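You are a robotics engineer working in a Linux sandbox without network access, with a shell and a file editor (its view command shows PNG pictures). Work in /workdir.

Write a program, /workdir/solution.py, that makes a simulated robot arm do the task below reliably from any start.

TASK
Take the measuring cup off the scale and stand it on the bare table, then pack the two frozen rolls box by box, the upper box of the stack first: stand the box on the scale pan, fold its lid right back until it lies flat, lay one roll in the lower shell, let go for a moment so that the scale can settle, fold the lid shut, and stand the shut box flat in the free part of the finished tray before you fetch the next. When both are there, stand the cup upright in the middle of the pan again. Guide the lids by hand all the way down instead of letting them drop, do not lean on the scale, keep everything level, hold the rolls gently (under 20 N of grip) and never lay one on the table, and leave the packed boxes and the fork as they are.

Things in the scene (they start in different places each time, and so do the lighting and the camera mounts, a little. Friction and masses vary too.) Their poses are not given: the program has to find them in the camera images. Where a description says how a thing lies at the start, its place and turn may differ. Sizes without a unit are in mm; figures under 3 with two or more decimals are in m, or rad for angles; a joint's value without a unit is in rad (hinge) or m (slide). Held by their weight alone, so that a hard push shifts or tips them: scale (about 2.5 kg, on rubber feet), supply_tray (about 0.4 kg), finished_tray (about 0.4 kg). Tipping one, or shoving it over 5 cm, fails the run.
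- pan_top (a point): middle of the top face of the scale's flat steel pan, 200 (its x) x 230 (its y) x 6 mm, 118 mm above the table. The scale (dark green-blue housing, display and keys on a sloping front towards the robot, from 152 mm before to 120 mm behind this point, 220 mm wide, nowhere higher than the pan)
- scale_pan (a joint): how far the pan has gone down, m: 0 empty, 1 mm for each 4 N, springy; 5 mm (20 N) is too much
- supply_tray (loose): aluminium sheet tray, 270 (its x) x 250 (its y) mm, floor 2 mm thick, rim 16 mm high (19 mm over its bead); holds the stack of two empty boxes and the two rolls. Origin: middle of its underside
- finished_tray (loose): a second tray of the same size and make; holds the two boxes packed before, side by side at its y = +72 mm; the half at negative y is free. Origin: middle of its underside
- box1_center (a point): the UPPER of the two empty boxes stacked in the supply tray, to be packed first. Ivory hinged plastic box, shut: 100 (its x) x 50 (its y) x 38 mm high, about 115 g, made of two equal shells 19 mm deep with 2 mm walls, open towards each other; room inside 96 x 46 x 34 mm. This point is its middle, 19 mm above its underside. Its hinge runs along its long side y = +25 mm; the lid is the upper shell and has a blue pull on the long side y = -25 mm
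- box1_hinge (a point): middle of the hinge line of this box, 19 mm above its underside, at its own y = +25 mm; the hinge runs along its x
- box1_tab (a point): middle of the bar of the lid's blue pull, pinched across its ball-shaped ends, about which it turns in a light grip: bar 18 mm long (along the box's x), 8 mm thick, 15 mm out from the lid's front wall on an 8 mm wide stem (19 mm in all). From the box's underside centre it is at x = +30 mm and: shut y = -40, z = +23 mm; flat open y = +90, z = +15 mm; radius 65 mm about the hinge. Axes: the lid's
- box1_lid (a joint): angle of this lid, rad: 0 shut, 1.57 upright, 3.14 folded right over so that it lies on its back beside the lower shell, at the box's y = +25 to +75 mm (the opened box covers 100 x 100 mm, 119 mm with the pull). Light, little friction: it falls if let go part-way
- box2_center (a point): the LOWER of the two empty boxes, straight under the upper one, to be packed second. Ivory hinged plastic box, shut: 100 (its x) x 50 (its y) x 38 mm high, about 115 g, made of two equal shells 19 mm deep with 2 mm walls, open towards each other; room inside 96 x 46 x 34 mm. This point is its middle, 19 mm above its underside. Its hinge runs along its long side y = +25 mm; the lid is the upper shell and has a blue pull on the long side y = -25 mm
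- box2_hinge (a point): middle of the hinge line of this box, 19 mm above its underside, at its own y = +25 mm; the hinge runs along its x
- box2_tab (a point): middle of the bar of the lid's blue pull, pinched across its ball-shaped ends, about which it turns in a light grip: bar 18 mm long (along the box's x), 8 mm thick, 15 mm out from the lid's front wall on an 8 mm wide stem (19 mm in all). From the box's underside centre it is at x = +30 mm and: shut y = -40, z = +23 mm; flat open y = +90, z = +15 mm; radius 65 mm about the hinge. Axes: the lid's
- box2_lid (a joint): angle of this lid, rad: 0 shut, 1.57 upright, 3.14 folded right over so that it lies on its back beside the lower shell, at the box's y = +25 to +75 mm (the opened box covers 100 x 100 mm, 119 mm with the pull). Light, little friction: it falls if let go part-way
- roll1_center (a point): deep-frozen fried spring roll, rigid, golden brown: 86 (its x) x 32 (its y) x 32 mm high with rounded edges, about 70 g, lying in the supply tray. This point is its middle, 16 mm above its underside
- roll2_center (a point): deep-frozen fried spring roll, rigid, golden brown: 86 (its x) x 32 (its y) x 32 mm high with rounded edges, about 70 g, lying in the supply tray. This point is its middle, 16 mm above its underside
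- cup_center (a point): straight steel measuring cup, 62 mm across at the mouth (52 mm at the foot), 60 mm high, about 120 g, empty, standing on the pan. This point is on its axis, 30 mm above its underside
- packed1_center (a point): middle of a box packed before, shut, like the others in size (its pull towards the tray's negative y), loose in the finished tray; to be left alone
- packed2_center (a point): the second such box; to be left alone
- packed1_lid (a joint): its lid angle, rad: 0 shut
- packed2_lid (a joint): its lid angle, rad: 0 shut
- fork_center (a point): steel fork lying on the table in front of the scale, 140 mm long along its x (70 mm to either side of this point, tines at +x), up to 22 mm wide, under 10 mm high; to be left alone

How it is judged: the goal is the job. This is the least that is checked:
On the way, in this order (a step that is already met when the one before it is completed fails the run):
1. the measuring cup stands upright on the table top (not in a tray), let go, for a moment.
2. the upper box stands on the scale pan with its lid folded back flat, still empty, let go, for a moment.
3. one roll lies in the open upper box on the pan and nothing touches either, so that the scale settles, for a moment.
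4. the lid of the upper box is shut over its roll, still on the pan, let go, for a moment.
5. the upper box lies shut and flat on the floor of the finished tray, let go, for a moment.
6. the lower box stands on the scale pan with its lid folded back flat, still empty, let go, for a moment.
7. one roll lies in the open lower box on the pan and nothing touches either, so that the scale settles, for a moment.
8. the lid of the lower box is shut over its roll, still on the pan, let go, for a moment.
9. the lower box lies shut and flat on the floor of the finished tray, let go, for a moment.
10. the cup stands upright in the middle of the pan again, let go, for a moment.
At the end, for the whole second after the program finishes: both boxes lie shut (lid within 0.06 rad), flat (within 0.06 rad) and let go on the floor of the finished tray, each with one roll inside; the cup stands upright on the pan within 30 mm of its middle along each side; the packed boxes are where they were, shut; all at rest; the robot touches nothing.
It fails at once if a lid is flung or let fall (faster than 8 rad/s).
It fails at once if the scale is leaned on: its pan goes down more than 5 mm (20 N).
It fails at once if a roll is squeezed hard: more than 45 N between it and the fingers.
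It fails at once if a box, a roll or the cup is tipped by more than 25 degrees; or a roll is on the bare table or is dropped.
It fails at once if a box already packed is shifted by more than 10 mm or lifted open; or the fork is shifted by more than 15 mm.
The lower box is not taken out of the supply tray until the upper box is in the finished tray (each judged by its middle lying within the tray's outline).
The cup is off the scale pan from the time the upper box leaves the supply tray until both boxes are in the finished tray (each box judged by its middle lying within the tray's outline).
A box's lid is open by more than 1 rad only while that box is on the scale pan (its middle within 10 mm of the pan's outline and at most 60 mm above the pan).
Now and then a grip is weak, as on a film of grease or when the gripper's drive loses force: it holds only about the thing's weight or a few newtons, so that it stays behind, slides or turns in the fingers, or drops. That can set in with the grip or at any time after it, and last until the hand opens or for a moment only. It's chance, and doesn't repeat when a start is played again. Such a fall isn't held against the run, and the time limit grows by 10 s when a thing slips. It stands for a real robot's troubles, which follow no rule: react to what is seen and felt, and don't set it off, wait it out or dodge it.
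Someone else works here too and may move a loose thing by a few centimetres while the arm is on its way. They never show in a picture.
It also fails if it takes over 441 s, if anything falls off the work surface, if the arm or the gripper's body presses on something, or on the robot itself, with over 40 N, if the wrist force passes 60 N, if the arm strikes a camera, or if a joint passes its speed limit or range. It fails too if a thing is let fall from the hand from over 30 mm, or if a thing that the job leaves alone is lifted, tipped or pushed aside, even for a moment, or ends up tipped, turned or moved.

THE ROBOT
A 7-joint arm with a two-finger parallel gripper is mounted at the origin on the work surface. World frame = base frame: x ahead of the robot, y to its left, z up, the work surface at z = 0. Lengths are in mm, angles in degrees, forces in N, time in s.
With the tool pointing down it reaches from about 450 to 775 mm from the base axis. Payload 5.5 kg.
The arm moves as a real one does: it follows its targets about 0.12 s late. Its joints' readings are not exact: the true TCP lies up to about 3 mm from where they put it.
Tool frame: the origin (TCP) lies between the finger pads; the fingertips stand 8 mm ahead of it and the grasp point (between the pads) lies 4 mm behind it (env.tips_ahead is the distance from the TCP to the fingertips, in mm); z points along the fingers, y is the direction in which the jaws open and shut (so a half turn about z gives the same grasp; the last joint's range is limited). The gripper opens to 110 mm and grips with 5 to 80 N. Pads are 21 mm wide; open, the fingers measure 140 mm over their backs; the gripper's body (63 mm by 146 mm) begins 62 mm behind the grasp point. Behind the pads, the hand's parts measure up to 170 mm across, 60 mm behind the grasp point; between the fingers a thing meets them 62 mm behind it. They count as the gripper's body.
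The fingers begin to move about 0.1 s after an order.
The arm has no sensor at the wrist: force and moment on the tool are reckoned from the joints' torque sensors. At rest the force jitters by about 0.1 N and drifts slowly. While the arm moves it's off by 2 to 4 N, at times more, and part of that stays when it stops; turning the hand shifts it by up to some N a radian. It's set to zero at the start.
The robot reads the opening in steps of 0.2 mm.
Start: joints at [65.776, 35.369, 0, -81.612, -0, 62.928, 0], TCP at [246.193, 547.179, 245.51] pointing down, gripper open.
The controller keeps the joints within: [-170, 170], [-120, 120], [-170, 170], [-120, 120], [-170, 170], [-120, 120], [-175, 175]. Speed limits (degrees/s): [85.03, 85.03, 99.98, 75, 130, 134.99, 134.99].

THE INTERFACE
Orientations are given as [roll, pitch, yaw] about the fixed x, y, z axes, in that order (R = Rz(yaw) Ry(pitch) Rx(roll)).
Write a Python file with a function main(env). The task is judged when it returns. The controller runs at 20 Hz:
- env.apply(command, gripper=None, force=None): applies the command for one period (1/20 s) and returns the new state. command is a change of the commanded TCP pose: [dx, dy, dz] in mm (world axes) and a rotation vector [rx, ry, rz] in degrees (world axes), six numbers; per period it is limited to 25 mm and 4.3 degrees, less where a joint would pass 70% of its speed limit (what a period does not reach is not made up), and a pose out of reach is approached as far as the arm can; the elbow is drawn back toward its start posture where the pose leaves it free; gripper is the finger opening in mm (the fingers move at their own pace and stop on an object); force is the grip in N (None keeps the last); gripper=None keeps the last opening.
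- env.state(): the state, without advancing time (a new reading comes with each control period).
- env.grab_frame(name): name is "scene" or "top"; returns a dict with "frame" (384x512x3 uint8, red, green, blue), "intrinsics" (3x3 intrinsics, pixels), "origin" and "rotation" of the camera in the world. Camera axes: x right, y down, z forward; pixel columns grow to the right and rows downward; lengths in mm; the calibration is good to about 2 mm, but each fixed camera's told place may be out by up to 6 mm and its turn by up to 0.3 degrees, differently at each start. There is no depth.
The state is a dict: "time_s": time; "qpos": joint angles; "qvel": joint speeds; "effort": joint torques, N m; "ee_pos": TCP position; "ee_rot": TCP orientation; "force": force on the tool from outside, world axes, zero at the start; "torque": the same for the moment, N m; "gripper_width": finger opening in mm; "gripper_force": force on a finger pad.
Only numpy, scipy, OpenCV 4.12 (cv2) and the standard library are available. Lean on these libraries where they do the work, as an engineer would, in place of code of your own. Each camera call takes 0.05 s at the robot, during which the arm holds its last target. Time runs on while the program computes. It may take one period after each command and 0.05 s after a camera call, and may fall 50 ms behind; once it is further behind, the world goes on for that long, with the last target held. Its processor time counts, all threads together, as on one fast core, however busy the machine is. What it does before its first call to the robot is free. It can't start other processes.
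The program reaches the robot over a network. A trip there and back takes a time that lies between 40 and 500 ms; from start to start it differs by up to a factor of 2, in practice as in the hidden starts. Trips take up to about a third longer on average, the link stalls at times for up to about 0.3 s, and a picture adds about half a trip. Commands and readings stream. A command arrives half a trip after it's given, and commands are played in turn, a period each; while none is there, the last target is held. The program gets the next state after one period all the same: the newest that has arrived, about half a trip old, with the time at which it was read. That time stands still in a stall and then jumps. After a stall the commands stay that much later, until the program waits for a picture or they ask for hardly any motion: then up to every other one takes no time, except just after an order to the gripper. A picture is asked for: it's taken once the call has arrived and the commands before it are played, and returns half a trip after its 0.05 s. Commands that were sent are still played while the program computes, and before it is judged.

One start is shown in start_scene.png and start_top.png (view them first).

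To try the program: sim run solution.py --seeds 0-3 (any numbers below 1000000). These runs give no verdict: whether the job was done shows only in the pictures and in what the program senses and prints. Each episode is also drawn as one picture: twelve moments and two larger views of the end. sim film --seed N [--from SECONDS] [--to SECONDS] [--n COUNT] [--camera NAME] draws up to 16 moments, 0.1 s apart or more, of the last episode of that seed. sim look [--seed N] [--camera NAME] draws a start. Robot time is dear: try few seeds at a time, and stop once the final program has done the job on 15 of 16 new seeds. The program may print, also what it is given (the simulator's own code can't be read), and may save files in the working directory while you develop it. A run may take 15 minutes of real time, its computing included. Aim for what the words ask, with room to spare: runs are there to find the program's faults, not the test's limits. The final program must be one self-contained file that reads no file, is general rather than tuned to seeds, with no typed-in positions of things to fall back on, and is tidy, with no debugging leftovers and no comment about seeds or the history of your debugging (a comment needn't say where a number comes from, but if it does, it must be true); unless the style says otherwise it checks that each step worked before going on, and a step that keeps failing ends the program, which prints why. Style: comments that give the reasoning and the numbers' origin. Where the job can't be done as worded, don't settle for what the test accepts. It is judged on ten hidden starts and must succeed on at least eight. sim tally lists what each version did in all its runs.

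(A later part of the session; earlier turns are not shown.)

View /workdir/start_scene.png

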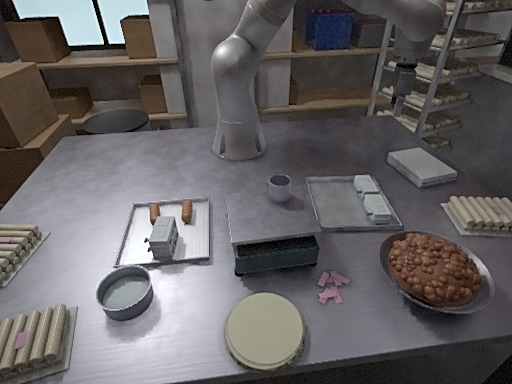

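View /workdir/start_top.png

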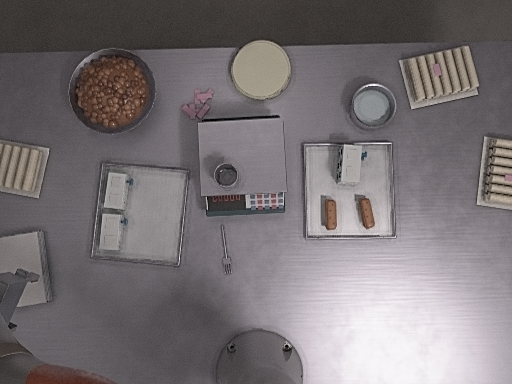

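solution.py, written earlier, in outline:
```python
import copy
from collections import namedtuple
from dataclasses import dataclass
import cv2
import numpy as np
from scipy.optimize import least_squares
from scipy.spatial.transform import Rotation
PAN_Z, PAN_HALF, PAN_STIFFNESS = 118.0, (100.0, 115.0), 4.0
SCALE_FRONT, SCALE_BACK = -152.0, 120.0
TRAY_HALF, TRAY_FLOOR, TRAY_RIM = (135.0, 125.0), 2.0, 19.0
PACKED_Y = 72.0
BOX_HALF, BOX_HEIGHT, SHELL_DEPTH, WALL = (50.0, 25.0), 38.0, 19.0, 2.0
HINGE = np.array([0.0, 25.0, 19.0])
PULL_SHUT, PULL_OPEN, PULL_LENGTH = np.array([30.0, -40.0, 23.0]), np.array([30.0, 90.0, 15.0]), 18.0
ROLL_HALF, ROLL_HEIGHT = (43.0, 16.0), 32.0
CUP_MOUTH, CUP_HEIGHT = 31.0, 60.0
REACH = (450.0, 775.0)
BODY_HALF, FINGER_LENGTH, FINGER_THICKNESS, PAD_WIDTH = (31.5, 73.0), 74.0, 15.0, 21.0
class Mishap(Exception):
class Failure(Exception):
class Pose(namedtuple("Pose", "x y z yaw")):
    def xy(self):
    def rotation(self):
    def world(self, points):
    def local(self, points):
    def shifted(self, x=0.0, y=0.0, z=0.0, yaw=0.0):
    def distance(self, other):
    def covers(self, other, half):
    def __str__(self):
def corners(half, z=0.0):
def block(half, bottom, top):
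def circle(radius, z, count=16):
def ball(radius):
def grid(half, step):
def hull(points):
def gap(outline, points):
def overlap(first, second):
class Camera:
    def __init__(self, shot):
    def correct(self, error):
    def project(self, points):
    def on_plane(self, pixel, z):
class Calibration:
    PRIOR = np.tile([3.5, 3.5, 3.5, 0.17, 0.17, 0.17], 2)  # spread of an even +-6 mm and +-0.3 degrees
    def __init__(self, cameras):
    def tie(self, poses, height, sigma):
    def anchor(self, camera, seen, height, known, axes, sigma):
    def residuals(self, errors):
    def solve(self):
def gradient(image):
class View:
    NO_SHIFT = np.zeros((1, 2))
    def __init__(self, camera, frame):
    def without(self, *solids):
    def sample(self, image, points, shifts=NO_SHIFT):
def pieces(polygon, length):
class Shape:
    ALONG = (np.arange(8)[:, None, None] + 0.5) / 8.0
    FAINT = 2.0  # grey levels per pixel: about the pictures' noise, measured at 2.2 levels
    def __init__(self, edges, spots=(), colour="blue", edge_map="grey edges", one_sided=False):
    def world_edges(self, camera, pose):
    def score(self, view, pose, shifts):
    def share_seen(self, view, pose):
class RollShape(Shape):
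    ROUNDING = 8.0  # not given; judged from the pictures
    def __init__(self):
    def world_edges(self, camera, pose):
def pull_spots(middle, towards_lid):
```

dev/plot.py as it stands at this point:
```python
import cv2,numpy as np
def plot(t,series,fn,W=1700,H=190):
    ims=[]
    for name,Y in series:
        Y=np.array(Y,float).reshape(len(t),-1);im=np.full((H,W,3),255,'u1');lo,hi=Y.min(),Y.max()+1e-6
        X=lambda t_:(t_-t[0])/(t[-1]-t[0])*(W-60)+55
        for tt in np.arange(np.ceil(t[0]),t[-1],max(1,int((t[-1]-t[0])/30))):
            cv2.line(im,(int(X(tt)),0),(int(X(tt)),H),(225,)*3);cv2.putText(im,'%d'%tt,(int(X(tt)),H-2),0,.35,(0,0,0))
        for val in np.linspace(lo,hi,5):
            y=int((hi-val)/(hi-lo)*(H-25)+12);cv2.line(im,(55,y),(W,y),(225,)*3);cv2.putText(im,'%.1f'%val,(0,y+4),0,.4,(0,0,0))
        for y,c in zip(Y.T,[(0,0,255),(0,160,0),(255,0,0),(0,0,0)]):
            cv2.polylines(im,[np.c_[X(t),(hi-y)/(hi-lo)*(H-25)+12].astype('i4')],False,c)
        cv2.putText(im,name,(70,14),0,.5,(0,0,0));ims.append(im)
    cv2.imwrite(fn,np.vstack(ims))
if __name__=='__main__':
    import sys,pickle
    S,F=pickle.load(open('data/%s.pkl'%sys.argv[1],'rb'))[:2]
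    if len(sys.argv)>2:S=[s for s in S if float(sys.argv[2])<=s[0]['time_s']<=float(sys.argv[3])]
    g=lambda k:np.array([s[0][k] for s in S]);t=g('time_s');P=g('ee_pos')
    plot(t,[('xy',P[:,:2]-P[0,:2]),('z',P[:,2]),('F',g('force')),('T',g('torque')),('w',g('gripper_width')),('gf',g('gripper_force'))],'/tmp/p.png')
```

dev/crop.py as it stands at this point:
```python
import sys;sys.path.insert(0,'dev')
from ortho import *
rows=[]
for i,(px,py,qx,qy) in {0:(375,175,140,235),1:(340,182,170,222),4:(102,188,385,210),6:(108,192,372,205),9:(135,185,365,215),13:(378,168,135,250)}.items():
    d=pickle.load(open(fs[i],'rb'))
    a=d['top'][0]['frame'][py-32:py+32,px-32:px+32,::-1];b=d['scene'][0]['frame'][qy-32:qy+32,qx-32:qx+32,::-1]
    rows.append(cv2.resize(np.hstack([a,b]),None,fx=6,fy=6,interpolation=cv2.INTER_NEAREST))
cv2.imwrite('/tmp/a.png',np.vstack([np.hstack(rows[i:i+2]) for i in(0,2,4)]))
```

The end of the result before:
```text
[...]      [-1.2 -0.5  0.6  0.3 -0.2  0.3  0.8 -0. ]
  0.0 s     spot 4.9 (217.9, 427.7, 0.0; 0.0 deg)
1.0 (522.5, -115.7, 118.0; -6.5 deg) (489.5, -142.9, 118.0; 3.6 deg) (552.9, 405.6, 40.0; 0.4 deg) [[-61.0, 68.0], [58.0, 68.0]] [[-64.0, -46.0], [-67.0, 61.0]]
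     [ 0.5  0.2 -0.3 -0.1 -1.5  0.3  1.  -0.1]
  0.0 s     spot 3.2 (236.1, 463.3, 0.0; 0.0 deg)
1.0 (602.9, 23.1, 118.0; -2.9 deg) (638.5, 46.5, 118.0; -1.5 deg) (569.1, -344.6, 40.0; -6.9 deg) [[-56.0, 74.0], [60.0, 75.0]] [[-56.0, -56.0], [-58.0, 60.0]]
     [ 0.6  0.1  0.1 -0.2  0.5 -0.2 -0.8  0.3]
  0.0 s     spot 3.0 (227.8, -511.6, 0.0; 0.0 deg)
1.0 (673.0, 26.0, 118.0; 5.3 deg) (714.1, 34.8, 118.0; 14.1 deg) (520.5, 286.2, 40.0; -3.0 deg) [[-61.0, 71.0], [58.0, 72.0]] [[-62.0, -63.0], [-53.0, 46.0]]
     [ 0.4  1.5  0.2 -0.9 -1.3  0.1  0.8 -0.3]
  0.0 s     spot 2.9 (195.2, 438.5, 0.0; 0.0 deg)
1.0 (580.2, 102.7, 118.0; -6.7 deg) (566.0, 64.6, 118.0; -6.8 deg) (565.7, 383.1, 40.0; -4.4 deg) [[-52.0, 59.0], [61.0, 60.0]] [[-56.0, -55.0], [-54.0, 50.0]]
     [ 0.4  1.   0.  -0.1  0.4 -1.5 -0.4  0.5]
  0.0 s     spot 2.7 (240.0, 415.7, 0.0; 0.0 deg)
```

```bash
cd /workdir; cat > dev/tail.py <<'E'

_say=Job.say;_MSG=[]
def main(env):
    import traceback
    env=Log(env);job=None
    try:
        job=Job(env);job.run()
    except Failure as f: print("Stopped:",f)
    except BaseException: print(traceback.format_exc())
    finally:
        name='r%d'%(time.time_ns()//1000%10**8);print('log',name)
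        if job: pickle.dump(job.calibration.errors,open('/workdir/data/%s_cal.pkl'%name,'wb'))
        env.save(name)
E
cat > dev/go.sh <<'E'
cd /workdir; cat solution.py dev/log.py dev/tail.py > dev/logged.py; sim run dev/logged.py --seeds $1
E
time sh dev/go.sh 0
```

```text
seed 0: ran (125.04 s, 1.18 s of it while the program computed)
  peaks (forces smoothed over 0.04 s; joint_speed as a share of its limit): {'wrist_N': 21.45, 'joint_speed': 0.59}
  printed:
      7.1 s     z error 1.69
      7.8 s  height gauged
      9.1 s     is_at cup near [0.3 1.1 0.  0. ] 2.61 best [0.3 1.1 0.  0. ] 2.61 seen 0.44
     11.7 s     grip 62.4 10.0
     15.9 s     grip 60.3 10.0
     18.5 s     anchor [(array([-0.8, -0.8]), 1.43), (array([-0.3,  0. ]), 2.17)]
     18.5 s  cameras gauged: the cup is not where the hand left it
     20.6 s     locate cup (548.2, 28.6, 118.0; -4.4 deg) 1.78 was (549.1, 29.1, 118.0; -4.4 deg)
     23.8 s     is_at cup near [1.1 1.7 0.  0. ] 2.61 best [1.1 1.7 0.  0. ] 2.61 seen 0.44
     26.5 s     grip 62.4 10.0
     31.0 s     grip 60.3 10.0
     33.5 s     anchor [(array([ 0.6, -0.6]), 1.66), (array([-0.6,  0.3]), 2.14)]
     33.5 s     spot 3.1 (254.2, -499.0, 0.0; 0.0 deg)
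     33.5 s  cameras gauged
     36.0 s     is_at cup near [1.1 1.1 0.  0. ] 2.35 best [1.1 1.1 0.  0. ] 2.35 seen 1.00
     38.7 s     grip 60.3 10.0
     39.6 s     is_at cup near [0.8 3.1 0.  0. ] 2.21 best [0.8 3.1 0.  0. ] 2.21 seen 0.65
     43.9 s     is_at cup near [ 5.8 -5.   0.   0. ] 1.45 best [-0.3 12.5  0.   0. ] 1.62 seen 0.49
     48.0 s     lower True -0.1 push 11.7
     50.7 s     locate cup (254.5, -495.6, 0.0; 0.0 deg) 1.63 was (254.2, -499.0, 0.0; 0.0 deg)
     50.7 s  cup on the table
     52.2 s     locate upper box (531.8, -246.2, 40.0; 10.0 deg) 2.96 was (532.1, -247.1, 40.0; 10.0 deg)
     55.8 s     is_at upper box near [-0.3 -0.3  0.   0. ] 2.87 best [-0.3 -0.3  0.   0. ] 2.87 seen 1.00
     58.5 s     grip 49.9 10.0
     59.4 s     is_at upper box near [ 5.  -5.8  0.   3.4] 0.66 best [46.7  9.7  0.  10.2] 2.84 seen 0.20
     63.9 s     lower True -0.1 push 9.8
     64.0 s  upper box on the pan: the upper box did not come up with the hand
     67.5 s     locate upper box (531.3, -242.6, 40.0; 10.6 deg) 2.93 was (531.8, -246.2, 40.0; 10.0 deg)
     70.2 s     is_at upper box near [-1.1 -0.8  0.   0.3] 2.98 best [-1.1 -0.8  0.   0.3] 2.98 seen 1.00
     73.0 s     grip 49.9 10.0
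     73.9 s     is_at upper box near [5.8 0.  0.  6. ] 0.59 best [47.8 13.1  0.   3.4] 2.71 seen 0.20
     77.5 s     lower True 1.9 push 9.2
     77.6 s  upper box on the pan: the upper box did not come up with the hand
     81.1 s     locate upper box (530.7, -239.6, 40.0; 10.6 deg) 2.81 was (531.3, -242.6, 40.0; 10.6 deg)
     84.0 s     is_at upper box near [-0.8 -0.6  0.   1.1] 2.83 best [-0.8 -0.6  0.   1.1] 2.83 seen 1.00
     86.6 s     grip 49.9 10.0
     87.5 s     is_at upper box near [ 2.8 -5.8  0.   0. ] 0.59 best [47.8 10.8  0.   2.8] 2.67 seen 0.20
     92.0 s     lower True -0.1 push 5.3
     92.1 s  upper box on the pan: the upper box did not come up with the hand
     95.6 s     locate upper box (530.4, -236.8, 40.0; 10.6 deg) 2.74 was (530.7, -239.6, 40.0; 10.6 deg)
     98.5 s     is_at upper box near [-0.6 -0.6  0.  -0.3] 2.73 best [-0.6 -0.6  0.  -0.3] 2.73 seen 1.00
    101.2 s     grip 49.9 10.0
    102.1 s     is_at upper box near [ 3.9 -4.2  0.   6. ] 0.70 best [48.1  6.4  0.   3.1] 2.14 seen 0.20
    106.6 s     lower True -0.1 push 9.5
    106.7 s  upper box on the pan: the upper box did not come up with the hand
    110.3 s     locate upper box (529.1, -233.7, 40.0; 10.9 deg) 2.97 was (530.4, -236.8, 40.0; 10.6 deg)
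    112.9 s     is_at upper box near [ 0.  -0.8  0.  -0.9] 2.77 best [ 0.  -0.8  0.  -0.9] 2.77 seen 1.00
    115.6 s     grip 49.9 10.0
    116.5 s     is_at upper box near [ 3.6 -4.4  0.   2. ] 0.68 best [49.4  4.2  0.   3.7] 2.04 seen 0.20
    121.1 s     lower True -0.1 push 10.2
    121.1 s  upper box on the pan: the upper box did not come up with the hand
    Stopped: 'upper box on the pan' failed 5 times
    log r52013259
seed 0 drawn, picture: /workdir/pics/film_18_0.png
1 run

real	1m41.183s
user	0m0.029s
sys	0m0.005s
```

```bash
cd /workdir; cat > dev/show.py <<'E'
import sys,pickle;sys.path.insert(0,'.')
from solution import *
def load(name):
    S,F=pickle.load(open('data/%s.pkl'%name,'rb'));err=pickle.load(open('data/%s_cal.pkl'%name,'rb'))
    cams={}
    for k,n in enumerate(('top','scene')): cams[n]=Camera(F[k][3]);cams[n].correct(err[6*k:6*k+6])
    return S,F,cams
def crop(f,cam,c,half,k):
    px=np.round(cam.project(c))
    im=cv2.resize(cv2.getRectSubPix(f['frame'][...,::-1].copy(),(2*half+1,)*2,tuple(px)),None,fx=k,fy=k,interpolation=2)
    return im,lambda P:(cam.project(P)-px+half+.5)*k-.5
def sheet(ims,n,fn):
    ims=ims+[ims[0]*0]*(-len(ims)%n);cv2.imwrite(fn,np.vstack([np.hstack(ims[i:i+n]) for i in range(0,len(ims),n)]))
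if __name__=='__main__':
    # name t0 t1 cam [x y z]
    S,F,cams=load(sys.argv[1]);ims=[];a=sys.argv
    class E:
        tips_ahead=8
        def state(s):return st
    for n,t,i,f in F:
        if float(a[2])<=t<=float(a[3]) and n in a[4] and i:
            st=S[min(i,len(S)-1)][0];arm=Arm(E())
            im,pr=crop(f,cams[n],np.array(a[5:8],float) if len(a)>7 else st['ee_pos']-[0,0,20],44,4)
            if 'mask' in a[4]:
                for s in arm.solids(arm.pose): cv2.polylines(im,[hull(pr(s)).astype('i4')],True,(0,255,0))
            cv2.putText(im,'%.1f'%t,(3,14),0,.5,(0,255,255));ims.append(im)
    sheet(ims,5,'/tmp/a.png')
E
python3 dev/show.py r52013259 8 76 scenemask;python3 dev/plot.py r52013259 0 66
```

View /tmp/a.png

View /tmp/p.png

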